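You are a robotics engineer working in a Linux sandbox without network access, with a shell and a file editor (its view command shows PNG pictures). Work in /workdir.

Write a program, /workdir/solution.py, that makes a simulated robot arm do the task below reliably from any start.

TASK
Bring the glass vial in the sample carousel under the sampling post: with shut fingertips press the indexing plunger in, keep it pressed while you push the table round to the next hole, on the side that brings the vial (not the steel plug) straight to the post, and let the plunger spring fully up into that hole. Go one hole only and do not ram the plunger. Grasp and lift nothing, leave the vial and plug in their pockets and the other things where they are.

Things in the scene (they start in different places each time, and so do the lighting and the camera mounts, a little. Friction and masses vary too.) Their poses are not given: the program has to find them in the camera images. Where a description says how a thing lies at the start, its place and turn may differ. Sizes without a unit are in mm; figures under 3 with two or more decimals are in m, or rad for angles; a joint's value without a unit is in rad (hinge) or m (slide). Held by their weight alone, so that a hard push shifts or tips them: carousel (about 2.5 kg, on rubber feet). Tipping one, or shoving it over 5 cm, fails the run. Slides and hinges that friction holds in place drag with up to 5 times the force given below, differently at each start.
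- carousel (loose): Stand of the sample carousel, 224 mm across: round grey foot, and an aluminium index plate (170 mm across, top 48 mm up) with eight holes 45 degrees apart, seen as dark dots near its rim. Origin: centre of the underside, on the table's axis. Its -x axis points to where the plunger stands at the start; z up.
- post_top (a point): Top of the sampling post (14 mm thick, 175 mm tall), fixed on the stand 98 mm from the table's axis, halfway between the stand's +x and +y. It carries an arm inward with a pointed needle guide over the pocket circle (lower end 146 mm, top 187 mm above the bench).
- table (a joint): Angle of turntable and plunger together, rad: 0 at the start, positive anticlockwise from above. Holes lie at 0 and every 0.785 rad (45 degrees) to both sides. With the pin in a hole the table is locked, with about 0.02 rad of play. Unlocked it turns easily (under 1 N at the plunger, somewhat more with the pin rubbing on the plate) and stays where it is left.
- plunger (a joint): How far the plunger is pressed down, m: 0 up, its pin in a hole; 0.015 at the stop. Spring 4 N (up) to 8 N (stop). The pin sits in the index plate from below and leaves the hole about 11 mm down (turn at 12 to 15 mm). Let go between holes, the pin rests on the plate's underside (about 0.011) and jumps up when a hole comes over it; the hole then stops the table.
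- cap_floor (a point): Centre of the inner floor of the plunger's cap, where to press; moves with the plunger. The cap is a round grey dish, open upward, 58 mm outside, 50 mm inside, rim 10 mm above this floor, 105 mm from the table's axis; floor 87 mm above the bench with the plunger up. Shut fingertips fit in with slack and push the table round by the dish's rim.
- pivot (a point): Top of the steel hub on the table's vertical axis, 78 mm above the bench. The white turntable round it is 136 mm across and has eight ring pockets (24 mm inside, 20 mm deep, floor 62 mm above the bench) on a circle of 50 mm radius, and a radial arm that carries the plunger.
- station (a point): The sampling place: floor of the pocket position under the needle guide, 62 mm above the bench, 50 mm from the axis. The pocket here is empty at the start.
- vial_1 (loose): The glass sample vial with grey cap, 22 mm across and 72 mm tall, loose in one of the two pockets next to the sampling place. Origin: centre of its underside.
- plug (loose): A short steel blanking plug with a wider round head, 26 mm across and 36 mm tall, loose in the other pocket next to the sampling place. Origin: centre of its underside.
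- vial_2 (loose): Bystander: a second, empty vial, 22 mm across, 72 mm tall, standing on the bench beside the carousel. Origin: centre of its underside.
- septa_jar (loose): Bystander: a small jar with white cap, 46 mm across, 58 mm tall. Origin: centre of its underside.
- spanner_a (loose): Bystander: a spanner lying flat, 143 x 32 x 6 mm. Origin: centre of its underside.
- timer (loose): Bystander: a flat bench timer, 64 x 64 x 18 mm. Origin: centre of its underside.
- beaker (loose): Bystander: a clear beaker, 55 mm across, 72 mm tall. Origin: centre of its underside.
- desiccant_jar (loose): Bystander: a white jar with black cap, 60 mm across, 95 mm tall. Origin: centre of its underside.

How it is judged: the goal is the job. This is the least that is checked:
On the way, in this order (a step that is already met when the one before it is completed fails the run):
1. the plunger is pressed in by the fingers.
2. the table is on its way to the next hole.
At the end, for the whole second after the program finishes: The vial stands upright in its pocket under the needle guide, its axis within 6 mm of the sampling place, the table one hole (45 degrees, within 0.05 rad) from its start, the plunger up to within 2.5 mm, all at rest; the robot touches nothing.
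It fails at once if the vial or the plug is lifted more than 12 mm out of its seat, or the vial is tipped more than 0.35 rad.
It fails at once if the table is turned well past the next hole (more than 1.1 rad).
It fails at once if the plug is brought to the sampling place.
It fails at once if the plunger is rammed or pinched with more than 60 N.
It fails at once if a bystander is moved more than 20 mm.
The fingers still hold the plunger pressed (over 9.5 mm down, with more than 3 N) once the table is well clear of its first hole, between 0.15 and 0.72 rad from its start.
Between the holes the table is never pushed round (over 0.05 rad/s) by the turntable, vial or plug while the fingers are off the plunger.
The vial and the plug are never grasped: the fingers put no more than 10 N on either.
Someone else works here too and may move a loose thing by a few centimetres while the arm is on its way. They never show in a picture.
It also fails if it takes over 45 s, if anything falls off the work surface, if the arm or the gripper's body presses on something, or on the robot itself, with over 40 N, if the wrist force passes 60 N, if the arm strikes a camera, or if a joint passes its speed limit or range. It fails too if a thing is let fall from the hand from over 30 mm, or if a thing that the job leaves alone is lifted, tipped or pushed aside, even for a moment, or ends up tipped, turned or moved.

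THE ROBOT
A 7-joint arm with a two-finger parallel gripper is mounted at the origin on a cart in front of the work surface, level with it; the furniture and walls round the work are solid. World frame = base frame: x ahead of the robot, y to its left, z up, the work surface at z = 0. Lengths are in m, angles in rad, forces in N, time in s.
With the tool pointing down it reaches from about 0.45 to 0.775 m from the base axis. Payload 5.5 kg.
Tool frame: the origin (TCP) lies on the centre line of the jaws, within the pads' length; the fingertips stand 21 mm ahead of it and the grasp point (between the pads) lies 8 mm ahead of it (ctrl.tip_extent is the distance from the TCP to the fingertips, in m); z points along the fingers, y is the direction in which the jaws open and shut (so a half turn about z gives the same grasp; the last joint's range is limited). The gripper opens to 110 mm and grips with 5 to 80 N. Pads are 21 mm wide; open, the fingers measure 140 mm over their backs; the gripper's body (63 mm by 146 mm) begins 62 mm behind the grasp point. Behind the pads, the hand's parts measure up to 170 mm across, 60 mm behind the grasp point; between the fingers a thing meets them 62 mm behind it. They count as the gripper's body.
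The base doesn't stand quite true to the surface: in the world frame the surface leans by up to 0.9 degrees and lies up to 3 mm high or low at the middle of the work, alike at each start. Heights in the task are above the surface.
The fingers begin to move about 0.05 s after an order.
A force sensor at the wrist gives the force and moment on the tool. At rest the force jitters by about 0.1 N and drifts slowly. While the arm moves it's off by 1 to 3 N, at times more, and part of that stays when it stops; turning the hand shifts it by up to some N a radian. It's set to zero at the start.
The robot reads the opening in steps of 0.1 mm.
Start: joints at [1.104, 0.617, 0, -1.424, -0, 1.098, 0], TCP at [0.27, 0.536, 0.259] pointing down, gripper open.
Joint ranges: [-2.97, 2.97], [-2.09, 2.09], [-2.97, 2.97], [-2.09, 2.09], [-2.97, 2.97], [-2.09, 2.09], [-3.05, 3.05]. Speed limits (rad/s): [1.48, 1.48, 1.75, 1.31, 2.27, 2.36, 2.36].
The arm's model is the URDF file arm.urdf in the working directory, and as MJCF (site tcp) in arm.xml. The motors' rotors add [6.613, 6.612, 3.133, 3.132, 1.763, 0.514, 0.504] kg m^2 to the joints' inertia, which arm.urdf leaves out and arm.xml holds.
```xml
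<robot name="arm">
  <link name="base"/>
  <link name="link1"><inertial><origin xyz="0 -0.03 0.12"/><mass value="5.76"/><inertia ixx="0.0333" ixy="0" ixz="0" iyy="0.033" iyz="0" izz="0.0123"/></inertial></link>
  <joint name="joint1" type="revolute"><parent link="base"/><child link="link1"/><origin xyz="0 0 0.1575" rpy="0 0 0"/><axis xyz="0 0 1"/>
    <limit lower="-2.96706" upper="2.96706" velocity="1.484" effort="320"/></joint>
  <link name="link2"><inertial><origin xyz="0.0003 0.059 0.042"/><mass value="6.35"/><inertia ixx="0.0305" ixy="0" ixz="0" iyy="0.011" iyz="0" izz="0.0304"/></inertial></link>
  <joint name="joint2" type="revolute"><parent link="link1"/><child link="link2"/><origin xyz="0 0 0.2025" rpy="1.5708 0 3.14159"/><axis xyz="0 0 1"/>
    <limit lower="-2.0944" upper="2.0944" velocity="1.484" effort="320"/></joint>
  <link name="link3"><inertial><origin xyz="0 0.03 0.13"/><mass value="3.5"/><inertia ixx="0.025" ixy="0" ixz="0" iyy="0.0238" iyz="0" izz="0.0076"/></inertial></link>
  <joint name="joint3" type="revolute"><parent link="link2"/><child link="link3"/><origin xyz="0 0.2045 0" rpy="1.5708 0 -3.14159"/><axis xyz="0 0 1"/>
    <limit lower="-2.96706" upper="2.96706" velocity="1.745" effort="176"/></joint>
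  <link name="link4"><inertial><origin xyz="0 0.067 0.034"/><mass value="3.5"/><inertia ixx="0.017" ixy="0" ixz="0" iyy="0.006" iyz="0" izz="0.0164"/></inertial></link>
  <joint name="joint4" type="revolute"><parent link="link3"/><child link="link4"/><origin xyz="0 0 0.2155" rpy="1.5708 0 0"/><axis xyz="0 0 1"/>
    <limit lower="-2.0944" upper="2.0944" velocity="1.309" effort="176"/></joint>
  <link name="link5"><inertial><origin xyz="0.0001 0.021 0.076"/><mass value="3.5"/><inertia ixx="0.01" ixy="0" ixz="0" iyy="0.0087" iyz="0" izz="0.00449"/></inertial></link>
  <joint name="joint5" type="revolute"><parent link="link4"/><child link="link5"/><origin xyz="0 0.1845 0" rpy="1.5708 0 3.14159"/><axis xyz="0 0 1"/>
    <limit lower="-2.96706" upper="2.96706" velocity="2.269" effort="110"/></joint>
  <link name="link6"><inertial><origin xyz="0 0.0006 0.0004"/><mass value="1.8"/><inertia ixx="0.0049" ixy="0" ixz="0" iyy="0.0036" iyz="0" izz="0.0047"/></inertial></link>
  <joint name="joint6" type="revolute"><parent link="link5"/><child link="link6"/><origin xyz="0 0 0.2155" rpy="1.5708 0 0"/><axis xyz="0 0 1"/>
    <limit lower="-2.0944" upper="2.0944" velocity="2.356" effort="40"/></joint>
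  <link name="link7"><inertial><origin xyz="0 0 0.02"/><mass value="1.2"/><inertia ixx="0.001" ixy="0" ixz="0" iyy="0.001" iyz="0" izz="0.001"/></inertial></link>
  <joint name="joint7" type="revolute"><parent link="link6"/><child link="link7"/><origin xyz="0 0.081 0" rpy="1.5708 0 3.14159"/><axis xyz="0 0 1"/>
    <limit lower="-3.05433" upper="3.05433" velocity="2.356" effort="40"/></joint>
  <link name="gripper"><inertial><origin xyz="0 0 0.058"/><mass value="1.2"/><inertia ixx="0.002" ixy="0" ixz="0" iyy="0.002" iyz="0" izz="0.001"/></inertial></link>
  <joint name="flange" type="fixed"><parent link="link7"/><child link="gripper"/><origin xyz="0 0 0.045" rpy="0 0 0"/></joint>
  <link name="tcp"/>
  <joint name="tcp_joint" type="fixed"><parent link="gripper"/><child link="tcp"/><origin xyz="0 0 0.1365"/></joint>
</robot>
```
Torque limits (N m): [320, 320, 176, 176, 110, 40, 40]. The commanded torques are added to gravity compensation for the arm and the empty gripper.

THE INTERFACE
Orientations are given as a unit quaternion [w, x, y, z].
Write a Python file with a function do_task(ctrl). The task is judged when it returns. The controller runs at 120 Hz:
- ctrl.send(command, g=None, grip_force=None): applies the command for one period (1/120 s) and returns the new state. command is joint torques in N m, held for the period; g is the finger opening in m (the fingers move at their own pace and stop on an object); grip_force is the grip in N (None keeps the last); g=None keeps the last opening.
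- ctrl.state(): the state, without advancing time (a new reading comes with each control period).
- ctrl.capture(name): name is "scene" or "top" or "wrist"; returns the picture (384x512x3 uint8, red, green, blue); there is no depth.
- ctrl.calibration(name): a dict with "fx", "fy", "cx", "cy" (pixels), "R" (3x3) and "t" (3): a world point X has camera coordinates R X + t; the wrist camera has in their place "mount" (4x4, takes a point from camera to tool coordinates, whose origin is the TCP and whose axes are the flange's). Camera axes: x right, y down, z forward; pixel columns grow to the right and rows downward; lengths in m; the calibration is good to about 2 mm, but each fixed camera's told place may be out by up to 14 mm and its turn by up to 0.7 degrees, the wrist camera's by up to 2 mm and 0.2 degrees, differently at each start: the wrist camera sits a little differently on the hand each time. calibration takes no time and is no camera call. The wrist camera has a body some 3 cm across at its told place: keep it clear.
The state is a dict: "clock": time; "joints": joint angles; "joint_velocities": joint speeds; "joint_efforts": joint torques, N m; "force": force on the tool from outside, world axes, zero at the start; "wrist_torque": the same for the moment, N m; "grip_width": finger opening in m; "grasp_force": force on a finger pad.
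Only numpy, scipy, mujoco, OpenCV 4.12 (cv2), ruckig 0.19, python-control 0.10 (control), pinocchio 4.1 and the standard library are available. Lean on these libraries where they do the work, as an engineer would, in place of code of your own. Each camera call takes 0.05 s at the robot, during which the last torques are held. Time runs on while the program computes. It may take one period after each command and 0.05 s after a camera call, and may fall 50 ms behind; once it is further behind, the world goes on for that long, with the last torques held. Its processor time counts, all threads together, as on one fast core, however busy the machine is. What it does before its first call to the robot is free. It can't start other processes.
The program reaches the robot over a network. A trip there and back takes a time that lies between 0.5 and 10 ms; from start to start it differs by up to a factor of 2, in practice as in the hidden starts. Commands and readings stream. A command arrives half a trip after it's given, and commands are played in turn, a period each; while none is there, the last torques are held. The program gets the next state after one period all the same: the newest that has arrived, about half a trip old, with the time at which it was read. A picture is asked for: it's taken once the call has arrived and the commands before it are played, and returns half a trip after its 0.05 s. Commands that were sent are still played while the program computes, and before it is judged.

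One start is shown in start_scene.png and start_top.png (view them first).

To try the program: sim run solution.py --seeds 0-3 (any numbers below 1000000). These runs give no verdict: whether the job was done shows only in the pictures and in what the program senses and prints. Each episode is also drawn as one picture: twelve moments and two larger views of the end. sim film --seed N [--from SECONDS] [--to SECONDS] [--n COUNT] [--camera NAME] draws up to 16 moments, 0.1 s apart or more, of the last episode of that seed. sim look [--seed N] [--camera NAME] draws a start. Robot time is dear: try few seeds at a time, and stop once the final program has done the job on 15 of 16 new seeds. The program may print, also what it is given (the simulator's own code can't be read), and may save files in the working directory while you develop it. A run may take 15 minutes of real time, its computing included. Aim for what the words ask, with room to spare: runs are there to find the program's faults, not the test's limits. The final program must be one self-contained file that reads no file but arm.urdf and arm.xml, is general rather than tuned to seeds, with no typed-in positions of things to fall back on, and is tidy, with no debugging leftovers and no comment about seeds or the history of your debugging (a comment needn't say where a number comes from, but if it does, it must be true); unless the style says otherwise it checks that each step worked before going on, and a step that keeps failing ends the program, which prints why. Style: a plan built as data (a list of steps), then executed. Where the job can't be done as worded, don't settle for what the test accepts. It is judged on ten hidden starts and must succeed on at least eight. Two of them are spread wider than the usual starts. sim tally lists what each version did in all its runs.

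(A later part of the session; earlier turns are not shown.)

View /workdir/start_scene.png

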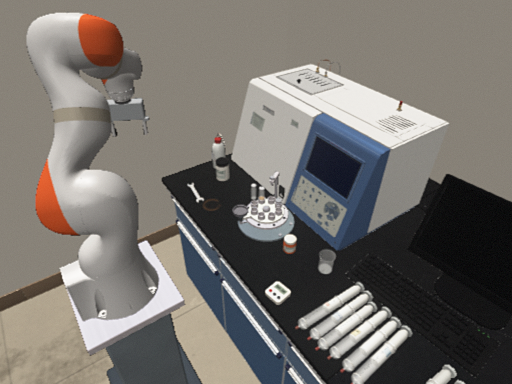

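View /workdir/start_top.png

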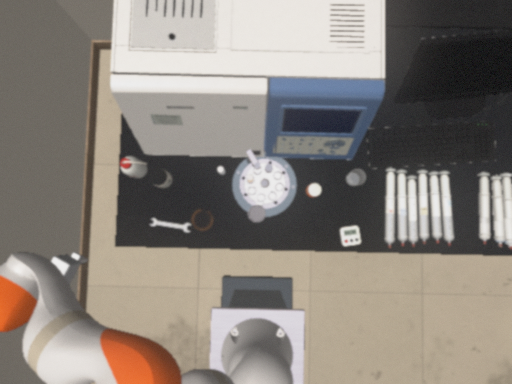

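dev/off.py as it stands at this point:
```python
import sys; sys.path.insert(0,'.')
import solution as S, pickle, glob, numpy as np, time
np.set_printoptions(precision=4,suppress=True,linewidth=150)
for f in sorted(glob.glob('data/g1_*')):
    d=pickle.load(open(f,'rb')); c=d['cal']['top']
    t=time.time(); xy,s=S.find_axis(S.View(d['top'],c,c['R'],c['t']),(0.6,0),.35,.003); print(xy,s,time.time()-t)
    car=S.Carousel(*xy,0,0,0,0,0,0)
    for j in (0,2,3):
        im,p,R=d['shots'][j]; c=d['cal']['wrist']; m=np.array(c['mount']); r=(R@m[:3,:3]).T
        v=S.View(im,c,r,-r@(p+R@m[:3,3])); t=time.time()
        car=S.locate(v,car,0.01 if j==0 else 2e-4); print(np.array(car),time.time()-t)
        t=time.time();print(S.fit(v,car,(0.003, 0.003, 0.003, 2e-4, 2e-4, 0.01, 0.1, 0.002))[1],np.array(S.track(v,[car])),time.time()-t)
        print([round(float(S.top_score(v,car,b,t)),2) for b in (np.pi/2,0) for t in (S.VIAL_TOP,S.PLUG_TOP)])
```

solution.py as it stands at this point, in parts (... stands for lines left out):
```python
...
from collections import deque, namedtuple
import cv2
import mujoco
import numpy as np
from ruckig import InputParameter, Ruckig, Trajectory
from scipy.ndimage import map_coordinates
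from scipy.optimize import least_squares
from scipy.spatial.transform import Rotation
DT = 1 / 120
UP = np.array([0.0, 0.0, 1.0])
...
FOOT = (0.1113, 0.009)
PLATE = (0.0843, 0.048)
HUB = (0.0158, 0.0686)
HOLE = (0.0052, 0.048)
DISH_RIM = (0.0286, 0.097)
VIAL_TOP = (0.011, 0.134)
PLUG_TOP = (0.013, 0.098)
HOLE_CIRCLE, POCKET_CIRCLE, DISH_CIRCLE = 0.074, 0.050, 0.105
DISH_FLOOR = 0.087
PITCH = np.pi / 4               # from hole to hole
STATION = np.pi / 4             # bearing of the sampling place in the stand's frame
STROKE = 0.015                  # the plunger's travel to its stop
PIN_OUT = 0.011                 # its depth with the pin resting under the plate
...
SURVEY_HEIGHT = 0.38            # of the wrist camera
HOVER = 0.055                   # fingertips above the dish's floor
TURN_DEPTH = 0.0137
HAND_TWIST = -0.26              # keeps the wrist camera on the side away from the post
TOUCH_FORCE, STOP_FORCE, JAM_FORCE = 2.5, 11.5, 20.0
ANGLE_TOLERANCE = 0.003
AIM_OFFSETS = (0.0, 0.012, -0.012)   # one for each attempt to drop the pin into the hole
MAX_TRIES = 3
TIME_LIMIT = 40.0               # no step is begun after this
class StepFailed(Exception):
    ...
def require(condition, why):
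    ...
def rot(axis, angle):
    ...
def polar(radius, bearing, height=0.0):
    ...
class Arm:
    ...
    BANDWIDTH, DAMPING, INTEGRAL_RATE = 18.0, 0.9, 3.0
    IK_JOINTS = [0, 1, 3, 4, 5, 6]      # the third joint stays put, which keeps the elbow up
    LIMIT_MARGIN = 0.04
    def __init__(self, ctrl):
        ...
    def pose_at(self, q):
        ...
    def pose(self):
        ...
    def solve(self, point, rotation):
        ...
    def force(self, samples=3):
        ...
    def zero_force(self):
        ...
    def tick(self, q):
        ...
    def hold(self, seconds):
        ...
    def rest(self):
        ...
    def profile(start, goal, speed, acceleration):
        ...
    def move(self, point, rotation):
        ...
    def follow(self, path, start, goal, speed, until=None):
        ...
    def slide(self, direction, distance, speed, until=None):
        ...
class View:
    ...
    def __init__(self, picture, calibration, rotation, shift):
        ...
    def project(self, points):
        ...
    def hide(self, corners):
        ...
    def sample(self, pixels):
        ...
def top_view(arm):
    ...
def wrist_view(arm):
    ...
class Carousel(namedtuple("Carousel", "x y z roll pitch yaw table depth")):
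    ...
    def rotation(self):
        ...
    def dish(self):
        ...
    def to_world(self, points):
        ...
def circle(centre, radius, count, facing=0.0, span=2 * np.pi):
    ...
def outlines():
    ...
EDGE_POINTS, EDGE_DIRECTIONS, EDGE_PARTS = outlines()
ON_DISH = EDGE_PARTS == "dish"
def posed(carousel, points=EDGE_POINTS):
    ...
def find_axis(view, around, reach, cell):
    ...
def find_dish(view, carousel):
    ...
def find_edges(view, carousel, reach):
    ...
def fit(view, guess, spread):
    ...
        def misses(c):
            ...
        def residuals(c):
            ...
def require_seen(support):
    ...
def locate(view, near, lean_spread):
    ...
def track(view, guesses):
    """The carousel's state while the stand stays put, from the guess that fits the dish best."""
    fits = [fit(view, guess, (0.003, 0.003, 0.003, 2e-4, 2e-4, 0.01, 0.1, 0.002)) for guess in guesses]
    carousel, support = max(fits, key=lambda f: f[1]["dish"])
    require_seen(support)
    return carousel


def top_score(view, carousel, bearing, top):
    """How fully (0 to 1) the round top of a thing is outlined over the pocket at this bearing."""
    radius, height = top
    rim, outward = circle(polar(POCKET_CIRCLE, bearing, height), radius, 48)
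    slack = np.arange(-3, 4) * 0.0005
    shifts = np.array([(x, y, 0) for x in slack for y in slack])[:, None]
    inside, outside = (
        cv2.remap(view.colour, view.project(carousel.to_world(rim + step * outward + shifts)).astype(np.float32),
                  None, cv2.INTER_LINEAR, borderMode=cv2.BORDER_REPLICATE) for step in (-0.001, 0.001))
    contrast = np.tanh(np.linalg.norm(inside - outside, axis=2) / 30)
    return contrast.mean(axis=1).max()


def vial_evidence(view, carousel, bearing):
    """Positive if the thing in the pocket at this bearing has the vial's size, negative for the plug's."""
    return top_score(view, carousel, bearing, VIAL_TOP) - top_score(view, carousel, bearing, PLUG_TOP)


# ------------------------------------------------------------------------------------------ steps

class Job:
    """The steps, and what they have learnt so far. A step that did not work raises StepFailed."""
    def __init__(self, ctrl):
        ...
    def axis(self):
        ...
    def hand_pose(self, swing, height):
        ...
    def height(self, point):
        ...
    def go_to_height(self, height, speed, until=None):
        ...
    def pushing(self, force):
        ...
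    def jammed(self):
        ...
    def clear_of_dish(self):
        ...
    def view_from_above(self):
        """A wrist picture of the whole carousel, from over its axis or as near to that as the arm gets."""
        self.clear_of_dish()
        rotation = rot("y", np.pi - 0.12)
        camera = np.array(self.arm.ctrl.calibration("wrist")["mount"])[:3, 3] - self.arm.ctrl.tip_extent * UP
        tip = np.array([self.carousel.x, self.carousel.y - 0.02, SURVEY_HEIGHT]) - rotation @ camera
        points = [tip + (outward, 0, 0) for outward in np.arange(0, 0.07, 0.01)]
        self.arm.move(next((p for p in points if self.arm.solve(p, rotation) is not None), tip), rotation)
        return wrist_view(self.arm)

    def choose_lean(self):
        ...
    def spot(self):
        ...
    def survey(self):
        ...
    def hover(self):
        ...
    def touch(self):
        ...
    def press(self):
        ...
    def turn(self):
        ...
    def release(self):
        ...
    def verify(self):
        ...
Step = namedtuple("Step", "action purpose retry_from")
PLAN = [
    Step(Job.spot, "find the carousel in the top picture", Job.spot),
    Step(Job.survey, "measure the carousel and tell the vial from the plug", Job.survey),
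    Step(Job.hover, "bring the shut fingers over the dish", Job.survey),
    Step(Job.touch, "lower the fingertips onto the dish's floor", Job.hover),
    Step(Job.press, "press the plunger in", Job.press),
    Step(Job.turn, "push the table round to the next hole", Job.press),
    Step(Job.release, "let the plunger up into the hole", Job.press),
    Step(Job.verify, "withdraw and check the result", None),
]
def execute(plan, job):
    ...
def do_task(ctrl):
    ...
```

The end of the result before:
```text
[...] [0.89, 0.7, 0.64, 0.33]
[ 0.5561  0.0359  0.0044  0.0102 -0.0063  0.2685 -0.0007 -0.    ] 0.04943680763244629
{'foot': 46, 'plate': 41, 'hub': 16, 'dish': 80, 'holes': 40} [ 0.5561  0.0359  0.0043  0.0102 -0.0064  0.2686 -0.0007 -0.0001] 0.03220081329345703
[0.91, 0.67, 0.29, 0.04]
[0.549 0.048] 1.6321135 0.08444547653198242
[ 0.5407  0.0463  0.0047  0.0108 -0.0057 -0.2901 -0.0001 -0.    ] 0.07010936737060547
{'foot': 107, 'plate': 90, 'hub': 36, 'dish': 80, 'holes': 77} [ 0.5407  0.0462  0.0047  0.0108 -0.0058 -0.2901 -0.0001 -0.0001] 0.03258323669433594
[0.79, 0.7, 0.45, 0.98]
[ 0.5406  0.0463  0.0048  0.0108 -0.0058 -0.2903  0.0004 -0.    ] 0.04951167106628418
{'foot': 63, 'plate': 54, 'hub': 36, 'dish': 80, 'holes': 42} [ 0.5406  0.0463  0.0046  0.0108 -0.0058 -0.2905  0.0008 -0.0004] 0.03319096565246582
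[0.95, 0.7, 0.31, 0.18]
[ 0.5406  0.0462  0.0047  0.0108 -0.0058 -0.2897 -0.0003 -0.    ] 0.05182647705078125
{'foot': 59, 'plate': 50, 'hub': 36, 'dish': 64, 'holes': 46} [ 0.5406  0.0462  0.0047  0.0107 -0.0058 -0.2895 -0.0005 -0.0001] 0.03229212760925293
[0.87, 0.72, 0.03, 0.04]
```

```bash
cd /workdir; python - <<'E'
s=open('solution.py').read()
a=s.index('def top_score'); b=s.index('def vial_evidence')
s=s[:a]+'''def top_score(view, carousel, bearing, top):
    """How much (up to 1) the picture shows a plain disc, outlined all round, as this top over this pocket."""
    radius, height = top
    centre = polar(POCKET_CIRCLE, bearing, height)
    slack = np.arange(-3, 4) * 0.0005
    shifts = np.array([(x, y, 0) for x in slack for y in slack])[:, None]
    inside, outside, core = (
        cv2.remap(view.colour, view.project(carousel.to_world(circle(centre, r, 48)[0] + shifts)).astype(np.float32),
                  None, cv2.INTER_LINEAR, borderMode=cv2.BORDER_REPLICATE)
        for r in (radius - 0.0015, radius + 0.001, 0.6 * radius))
    face = np.concatenate([inside, core], axis=1)
    outline = np.tanh(np.linalg.norm(inside - outside, axis=2) / 30).mean(axis=1)
    mottle = np.tanh(np.linalg.norm(face - np.median(face, axis=1, keepdims=True), axis=2) / 30).mean(axis=1)
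    return (outline - mottle).max()


'''+s[b:]
s=s.replace("self.carousel.y - 0.02","self.carousel.y - 0.04")
open('solution.py','w').write(s)
E
python dev/off.py | grep -E '^\[[-0-9.]+,'
cat > dev/hooks.py <<'E'

# ---- development hooks
import pickle, time, os
_L=[]; _V=[]; _cur=['']
_tick=Arm.tick
def tick(self,q):
    _tick(self,q); _L.append(np.r_[self.state['clock'],self.pose()[0],self.pose_at(q)[0],self.state['force'],self.state['joints']])
Arm.tick=tick
_wv=wrist_view
def wrist_view(arm):
    v=_wv(arm); _V.append(dict(step=_cur[0],t=arm.state['clock'],im=v.colour.astype('u1'),mask=np.isnan(v.grey),f=v.focal,c=v.centre,R=v.rotation,s=v.shift)); return v
_rs=require_seen
def require_seen(s):
    _V[-1]['support']=s; _rs(s)
_tr=track
def track(v,g):
    c=_tr(v,g); _V[-1]['car']=tuple(c); print('     track table %.4f depth %.1f xy %.1f %.1f yaw %.4f'%(c.table,c.depth*1e3,c.x*1e3,c.y*1e3,c.yaw),list(_V[-1]['support'].values())); return c
_lo=locate
def locate(v,n,l):
    c=_lo(v,n,l); _V[-1]['car']=tuple(c); print('     locate',np.round(np.array(c)*1e3,1).tolist(),list(_V[-1]['support'].values())); return c
_ve=vial_evidence
def vial_evidence(v,c,b):
    print('     pocket %.2f vial %.2f plug %.2f'%(b,top_score(v,c,b,VIAL_TOP),top_score(v,c,b,PLUG_TOP))); return _ve(v,c,b)
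_T=[]
def _wrap(f):
    def g(job):
        _cur[0]=f.__name__; n=len(_L)
        try: f(job)
        finally:
            F=np.array(_L[n:])[:,7:10]-job.arm.force_zero; _T.append((f.__name__,job.arm.state['clock']))
            if f.__name__ in('touch','press','turn','release'): print('  %s t=%.1f Fxy %.1f Fz %.1f..%.1f floor %s swing %.4f lean %.2f'%(f.__name__,job.arm.state['clock'],np.hypot(*F[:,:2].T).max(),F[:,2].min(),F[:,2].max(),job.floor and round(job.floor*1e3,1),job.swing,job.lean))
    return g
_W={s.action:_wrap(s.action) for s in PLAN}
PLAN=[Step(_W[s.action],s.purpose,_W.get(s.retry_from)) for s in PLAN]
_do=do_task
def do_task(ctrl):
    try: _do(ctrl)
    finally:
        n='data/r_%d_%d.pkl'%(time.time()*10,_V[0]['car'][0]*1e5 if 'car' in _V[0] else 0); pickle.dump(dict(L=np.array(_L),V=_V,T=_T),open(n,'wb')); print(n)
E
cat solution.py dev/hooks.py > dev/dbg.py; sim run dev/dbg.py --seeds 2-3
```

```text
[0.45, 0.45, 0.06, 0.72]
[0.55, 0.0, -0.01, -0.04]
[0.57, -0.07, -0.04, 0.0]
[0.47, 0.03, 0.05, 0.63]
[0.51, 0.01, 0.17, 0.13]
[0.47, -0.07, -0.04, 0.02]
seed 2: ran (25.14 s, 0.07 s of it while the program computed)
  peaks (forces smoothed over 0.04 s; joint_speed as a share of its limit): {'wrist_N': 11.82, 'joint_speed': 0.61}
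  printed:
         locate [550.9, -13.5, 3.3, 6.8, -5.9, -248.3, 0.2, -0.0] [104, 85, 36, 80, 84]
         pocket 1.57 vial 0.61 plug -0.07
         pocket 0.00 vial 0.18 plug 0.61
         locate [549.9, -12.9, 3.3, 6.8, -5.9, -246.3, -1.2, -0.0] [52, 48, 31, 52, 36]
         track table -0.0021 depth -0.3 xy 549.9 -12.8 yaw -0.2447 [58, 48, 22, 52, 30]
      touch t=9.1 Fxy 1.2 Fz -0.6..3.5 floor 86.7 swing 0.0000 lean 0.00
      press t=12.1 Fxy 2.9 Fz 2.0..13.7 floor 86.6 swing 0.0000 lean 0.00
         track table -0.7561 depth 13.8 xy 549.3 -11.4 yaw -0.2445 [47, 36, 17, 51, 18]
         track table -0.7827 depth 13.8 xy 549.3 -11.3 yaw -0.2457 [47, 37, 17, 51, 22]
      turn t=16.5 Fxy 8.6 Fz 6.3..7.7 floor 86.6 swing -0.7835 lean 0.00
      release t=19.1 Fxy 6.1 Fz -0.5..7.5 floor 86.6 swing -0.7835 lean 0.00
         track table -0.7810 depth -0.1 xy 550.9 -13.5 yaw -0.2470 [89, 93, 36, 80, 91]
         pocket -0.79 vial 0.48 plug 0.69
    Done: table at -0.781 rad, plunger -0.1 mm down
    data/r_17992138682_55088.pkl
seed 3: ran (25.1 s, 0.05 s of it while the program computed)
  peaks (forces smoothed over 0.04 s; joint_speed as a share of its limit): {'wrist_N': 12.26, 'joint_speed': 0.61}
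  printed:
         locate [531.5, 8.3, 4.4, 8.6, -5.4, 48.4, 1.6, -0.0] [85, 88, 36, 80, 82]
         pocket 1.57 vial 0.53 plug -0.07
         pocket 0.00 vial -0.14 plug 0.72
         locate [531.4, 8.0, 4.5, 8.6, -5.4, 48.3, 2.1, -0.1] [54, 48, 29, 52, 35]
         track table -0.0003 depth -0.4 xy 531.4 8.0 yaw 0.0501 [58, 50, 24, 51, 30]
      touch t=8.7 Fxy 1.5 Fz -0.9..3.1 floor 85.5 swing 0.0000 lean 0.00
      press t=11.8 Fxy 3.2 Fz 1.8..13.7 floor 85.4 swing 0.0000 lean 0.00
         track table -0.7706 depth 13.6 xy 530.2 8.0 yaw 0.0534 [49, 36, 17, 51, 19]
         track table -0.7819 depth 13.6 xy 530.2 8.0 yaw 0.0517 [49, 37, 16, 51, 22]
         track table -0.7840 depth 13.6 xy 530.2 8.0 yaw 0.0503 [50, 38, 17, 51, 22]
      turn t=16.8 Fxy 8.2 Fz 5.7..7.8 floor 85.4 swing -0.7758 lean 0.00
      release t=19.4 Fxy 6.3 Fz -0.6..7.2 floor 85.4 swing -0.7758 lean 0.00
         track table -0.7827 depth -0.1 xy 531.5 8.3 yaw 0.0482 [93, 90, 36, 80, 87]
         pocket -0.79 vial 0.28 plug 0.74
    Done: table at -0.783 rad, plunger -0.1 mm down
    data/r_17992138675_53150.pkl
seed 2 drawn, picture: /workdir/pics/film_5_2.png
seed 3 drawn, picture: /workdir/pics/film_5_3.png
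2 run
```

View /workdir/pics/film_5_2.png

```bash
cd /workdir; cat > dev/show.py <<'E'
import sys; sys.path.insert(0,'.')
import solution as S, pickle, numpy as np, cv2
def mk(v):
    w=S.View(v['im'],dict(fx=v['f'][0],fy=v['f'][1],cx=v['c'][0],cy=v['c'][1]),v['R'],v['s']); w.grey[v['mask']]=np.nan; return w
if __name__=='__main__':
    rows=[]
    for f in sys.argv[1:]:
        d=pickle.load(open(f,'rb')); ims=[]; V=d['V']
        for v in [V[0],V[1],V[-2],V[-1]]:
            im=v['im'].copy(); im[v['mask'],2]=120
            if 'car' in v:
                for p in mk(v).project(S.posed(S.Carousel(*v['car']))): cv2.circle(im,tuple(p.round().astype(int)),0,(255,0,0),-1)
            ims.append(im)
        rows.append(np.hstack(ims))
    cv2.imwrite('pics/m.png',np.vstack(rows)[...,::-1])
E
python dev/show.py data/r_*; python - <<'E'
import pickle,glob,numpy as np
np.set_printoptions(precision=2,suppress=True,linewidth=150)
d=pickle.load(open(sorted(glob.glob('/workdir/data/r_*'))[0],'rb')); L=d['L']; print(d['T'])
for r in L[(L[:,0]>6.5)&(L[:,0]<20)][::20]: print(r[0].round(2),r[1:4]*1e3,(r[4:7]-r[1:4])*1e3,r[7:10],r[13].round(3))
E
```

View /workdir/pics/m.png

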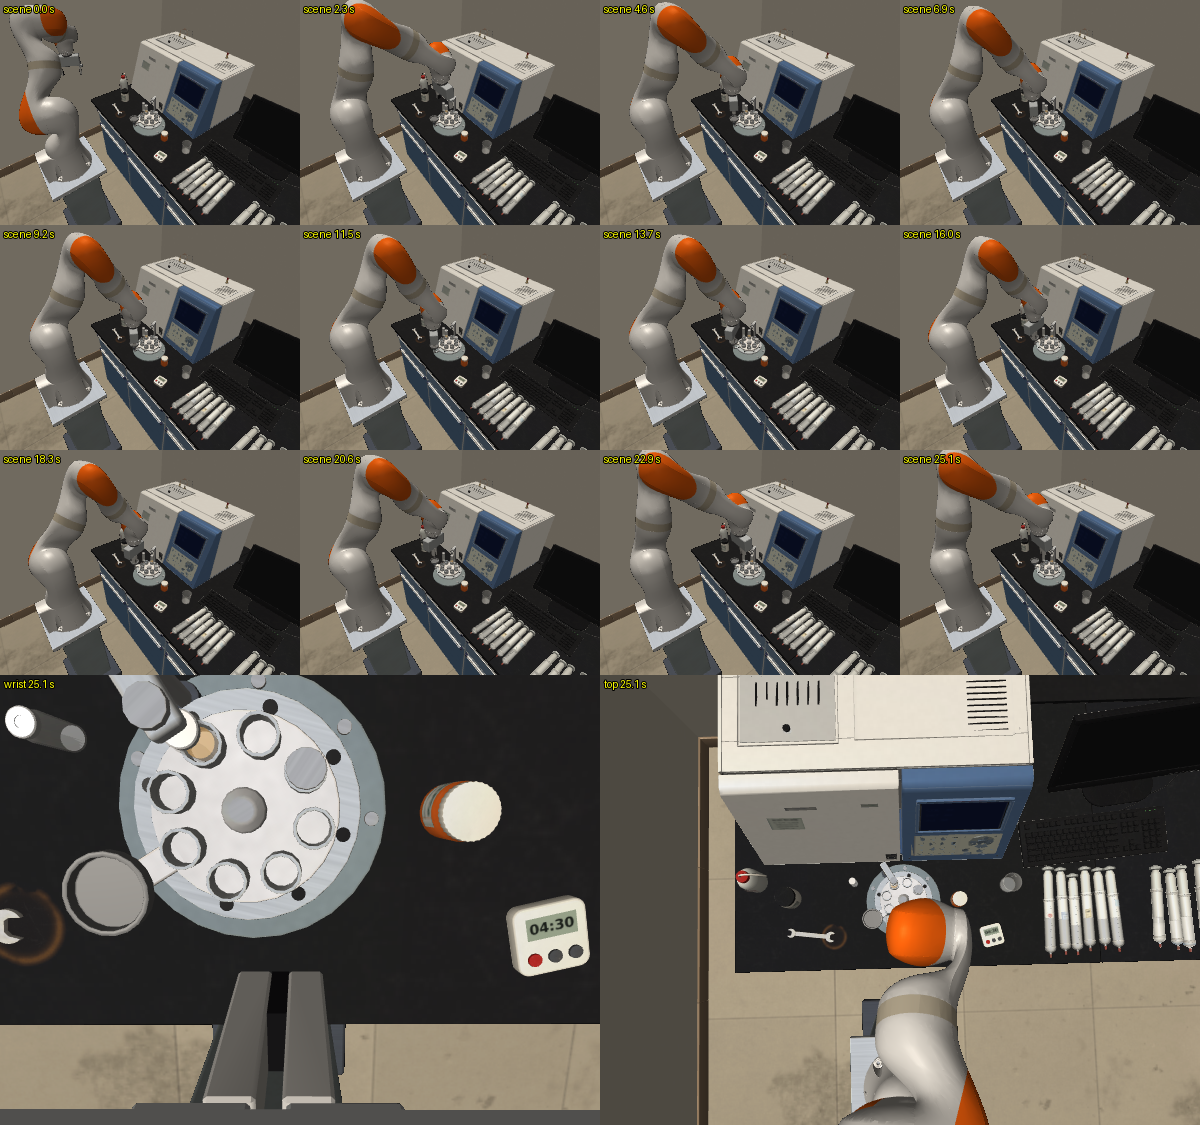

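```text
[('spot', 0.4083), ('survey', 2.85), ('hover', 4.8667), ('touch', 8.725), ('press', 11.8), ('turn', 16.8417), ('release', 19.4), ('verify', 23.325)]
6.51 [426.02   2.06 106.85] [-0.02 -0.01 -0.01] [ 0.05 -0.41  0.21] -2.051
6.68 [426.01   2.06 106.83] [-0.   -0.01  0.02] [-0.04 -0.48  0.06] -2.051
6.91 [426.01   2.06 106.73] [-0. -0.  0.] [ 0.07 -0.44  0.22] -2.051
7.08 [426.     2.06 105.79] [ 0.01 -0.    0.06] [-0.03 -0.69  0.01] -2.052
7.24 [426.02   2.08 104.16] [ 0.   -0.01  0.1 ] [ 0.33 -0.52 -0.22] -2.052
7.41 [426.02   2.08 102.52] [0.   0.01 0.08] [ 0.03 -0.42 -0.28] -2.052
7.58 [426.04   2.11 100.84] [-0.01 -0.    0.08] [ 0.07 -0.54 -0.15] -2.052
7.74 [426.04   2.12  99.17] [0.01 0.   0.09] [ 0.11 -0.71 -0.05] -2.053
7.91 [426.04   2.14  97.5 ] [ 0.02 -0.    0.09] [-0.11 -0.61 -0.07] -2.053
8.07 [426.07   2.15  95.85] [-0.01  0.    0.07] [ 0.22 -0.67  0.09] -2.053
8.24 [426.07   2.17  94.18] [ 0.01 -0.    0.08] [-0.08 -0.72 -0.25] -2.053
8.41 [426.08   2.18  92.51] [0.   0.   0.08] [ 0.04 -0.92 -0.09] -2.053
8.57 [426.1    2.18  90.84] [-0.01  0.02  0.08] [ 0.29 -0.56 -0.09] -2.053
8.74 [426.05   2.2   89.23] [0.05 0.   0.2 ] [-0.19 -0.3   2.46] -2.054
8.91 [426.06   2.21  89.3 ] [ 0.04 -0.   -0.18] [-0.75 -0.52  3.45] -2.053
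9.07 [426.07   2.22  87.58] [ 0.04  0.   -0.08] [-0.69 -0.29  3.73] -2.054
9.24 [426.08   2.23  85.07] [ 0.04  0.01 -0.02] [-1.22 -0.5   4.41] -2.054
9.41 [426.09   2.26  82.53] [0.04 0.01 0.03] [-1.32 -0.56  5.03] -2.054
9.57 [426.11   2.29  80.09] [ 0.04 -0.01  0.03] [-1.25 -0.91  5.97] -2.054
9.74 [426.11   2.3   78.62] [ 0.05  0.   -0.01] [-1.38 -0.7   6.12] -2.054
9.91 [426.11   2.3   78.42] [ 0.05  0.   -0.07] [-1.41 -0.62  6.53] -2.054
10.07 [426.11   2.3   78.31] [ 0.05  0.   -0.02] [-1.17 -0.42  6.19] -2.054
10.24 [426.12   2.31  77.8 ] [ 0.04 -0.    0.02] [-1.28 -0.93  6.52] -2.054
10.41 [426.12   2.31  76.99] [0.04 0.   0.04] [-1.62 -0.82  6.45] -2.054
10.58 [426.12   2.32  76.15] [ 0.05 -0.    0.04] [-1.86 -0.65  6.63] -2.054
10.74 [426.13   2.33  75.33] [ 0.04 -0.    0.02] [-1.78 -0.83  6.9 ] -2.054
10.91 [426.13   2.33  74.5 ] [0.05 0.   0.02] [-1.79 -0.83  7.43] -2.054
11.08 [426.13   2.33  74.42] [ 0.05  0.01 -0.11] [-1.72 -0.67  7.11] -2.054
11.24 [426.13   2.33  74.79] [ 0.05  0.   -0.01] [-2.04 -0.67  7.16] -2.054
11.41 [426.13   2.32  75.39] [0.04 0.01 0.01] [-1.76 -0.4   6.94] -2.054
11.58 [426.13   2.33  75.55] [ 0.04 -0.    0.03] [-2.14 -0.68  6.77] -2.054
11.74 [426.14   2.33  75.57] [ 0.04 -0.    0.02] [-2.07 -0.65  6.85] -2.054
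11.91 [426.13   2.41  75.58] [0.04 0.04 0.01] [-1.91 -1.28  6.7 ] -2.054
12.08 [426.03   4.53  75.59] [ 0.07 -0.07  0.01] [-1.92 -1.76  6.67] -2.054
12.24 [425.94   9.37  75.62] [ 0.13 -0.23  0.02] [-2.29 -1.39  7.28] -2.054
12.41 [426.1   14.65  75.65] [ 0.18 -0.25  0.04] [-2.09 -1.54  7.05] -2.053
12.58 [426.54  19.88  75.7 ] [ 0.23 -0.26  0.04] [-2.62 -1.02  6.91] -2.051
12.74 [427.23  25.09  75.74] [ 0.27 -0.27  0.05] [-3.   -0.93  6.79] -2.048
12.91 [428.2   30.28  75.77] [ 0.31 -0.31  0.06] [-3.   -0.68  6.6 ] -2.045
13.08 [429.43  35.42  75.83] [ 0.34 -0.36  0.05] [-3.94 -1.24  7.07] -2.04
13.24 [430.91  40.46  75.87] [ 0.36 -0.37  0.06] [-4.69 -0.58  6.81] -2.035
13.41 [432.65  45.43  75.92] [ 0.38 -0.39  0.07] [-4.69 -0.32  7.09] -2.028
13.58 [434.65  50.33  75.99] [ 0.39 -0.44  0.06] [-5.6   0.36  6.11] -2.021
13.74 [436.9   55.11  76.03] [ 0.38 -0.47  0.06] [-5.79  0.69  7.12] -2.013
13.91 [439.41  59.79  76.08] [ 0.35 -0.53  0.06] [-5.86  1.83  6.81] -2.004
14.08 [442.16  64.34  76.15] [ 0.31 -0.58  0.05] [-7.3   2.52  7.19] -1.994
14.24 [445.18  68.72  76.22] [ 0.21 -0.6   0.03] [-6.83  2.87  6.26] -1.984
14.41 [448.62  72.83  76.33] [-0.12 -0.55 -0.02] [-6.21  3.24  6.75] -1.973
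14.58 [450.99  75.55  76.38] [-0.16 -0.42 -0.03] [-6.34  3.84  6.94] -1.965
14.74 [451.46  75.98  76.39] [-0.09 -0.21 -0.03] [-6.3   3.66  6.75] -1.964
14.91 [451.6   75.87  76.4 ] [-0.23 -0.1  -0.05] [-6.02  3.74  6.92] -1.964
15.08 [451.59  75.86  76.39] [-0.22 -0.09 -0.03] [-5.87  3.55  6.79] -1.964
15.32 [451.59  75.86  76.38] [-0.21 -0.07 -0.03] [-6.02  3.8   6.8 ] -1.964
15.48 [452.1   76.43  76.38] [-0.16 -0.01 -0.02] [-5.54  3.69  6.84] -1.962
15.65 [452.52  76.92  76.39] [-0.13  0.02 -0.02] [-5.23  3.71  6.96] -1.96
15.82 [452.53  76.93  76.4 ] [-0.14  0.02 -0.03] [-5.55  3.59  6.75] -1.96
15.98 [452.53  76.93  76.4 ] [-0.13  0.02 -0.03] [-5.27  3.3   6.89] -1.96
16.23 [452.52  76.94  76.36] [-0.12  0.02  0.01] [-5.22  3.3   6.83] -1.96
16.39 [452.76  77.2   76.39] [-0.13  0.01 -0.02] [-5.19  3.15  6.9 ] -1.959
16.56 [452.75  77.2   76.4 ] [-0.12  0.02 -0.03] [-5.28  3.32  6.94] -1.959
16.73 [452.75  77.2   76.4 ] [-0.11  0.01 -0.03] [-4.89  3.08  6.98] -1.959
16.96 [452.75  77.2   76.38] [-0.11  0.01 -0.  ] [-4.87  3.01  7.04] -1.959
17.12 [452.74  77.2   76.39] [-0.11  0.01 -0.02] [-4.84  2.82  6.9 ] -1.959
17.29 [452.74  77.19  76.69] [-0.11  0.02 -0.04] [-4.62  3.31  6.54] -1.959
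17.46 [452.73  77.18  78.09] [-0.11  0.02 -0.09] [-4.53  3.07  6.3 ] -1.959
17.62 [452.72  77.17  80.06] [-0.11  0.02 -0.09] [-4.4   2.88  5.65] -1.959
17.79 [452.71  77.14  82.02] [-0.11  0.02 -0.05] [-4.08  3.51  5.33] -1.959
17.96 [452.7   77.13  83.6 ] [-0.11  0.03 -0.03] [-3.96  2.97  5.3 ] -1.959
18.12 [452.7   77.12  84.04] [-0.11  0.02  0.03] [-3.89  3.07  4.8 ] -1.959
18.29 [452.7   77.13  84.05] [-0.1   0.02  0.02] [-3.68  3.12  4.81] -1.959
18.46 [452.7   77.12  84.07] [-0.11  0.03 -0.  ] [-3.58  3.04  4.73] -1.959
18.62 [452.69  77.13  84.21] [-0.1   0.02 -0.  ] [-3.44  2.78  4.63] -1.959
18.79 [452.68  77.11  85.77] [-0.1   0.03 -0.1 ] [-3.37  3.11  4.09] -1.959
18.96 [452.78  76.97  88.9 ] [-0.21  0.14 -0.16] [-2.64  2.13  3.64] -1.959
19.12 [453.46  76.45  91.75] [-0.91  0.63 -0.03] [-0.12 -0.63 -0.2 ] -1.959
19.29 [453.45  76.44  92.9 ] [-0.9   0.63  0.08] [-0.34 -1.09 -0.24] -1.959
19.46 [453.03  76.76  93.03] [-0.49  0.31  0.08] [-0.2  -0.68 -0.36] -1.959
19.62 [452.77  76.89  95.06] [-0.24  0.16 -0.09] [-0.07 -0.72 -0.74] -1.959
19.79 [452.61  76.92 101.85] [-0.12  0.07 -0.41] [ 0.33 -1.27 -0.24] -1.958
19.96 [452.51  76.89 110.17] [-0.05  0.03 -0.43] [-0.68 -0.87  0.06] -1.956
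```

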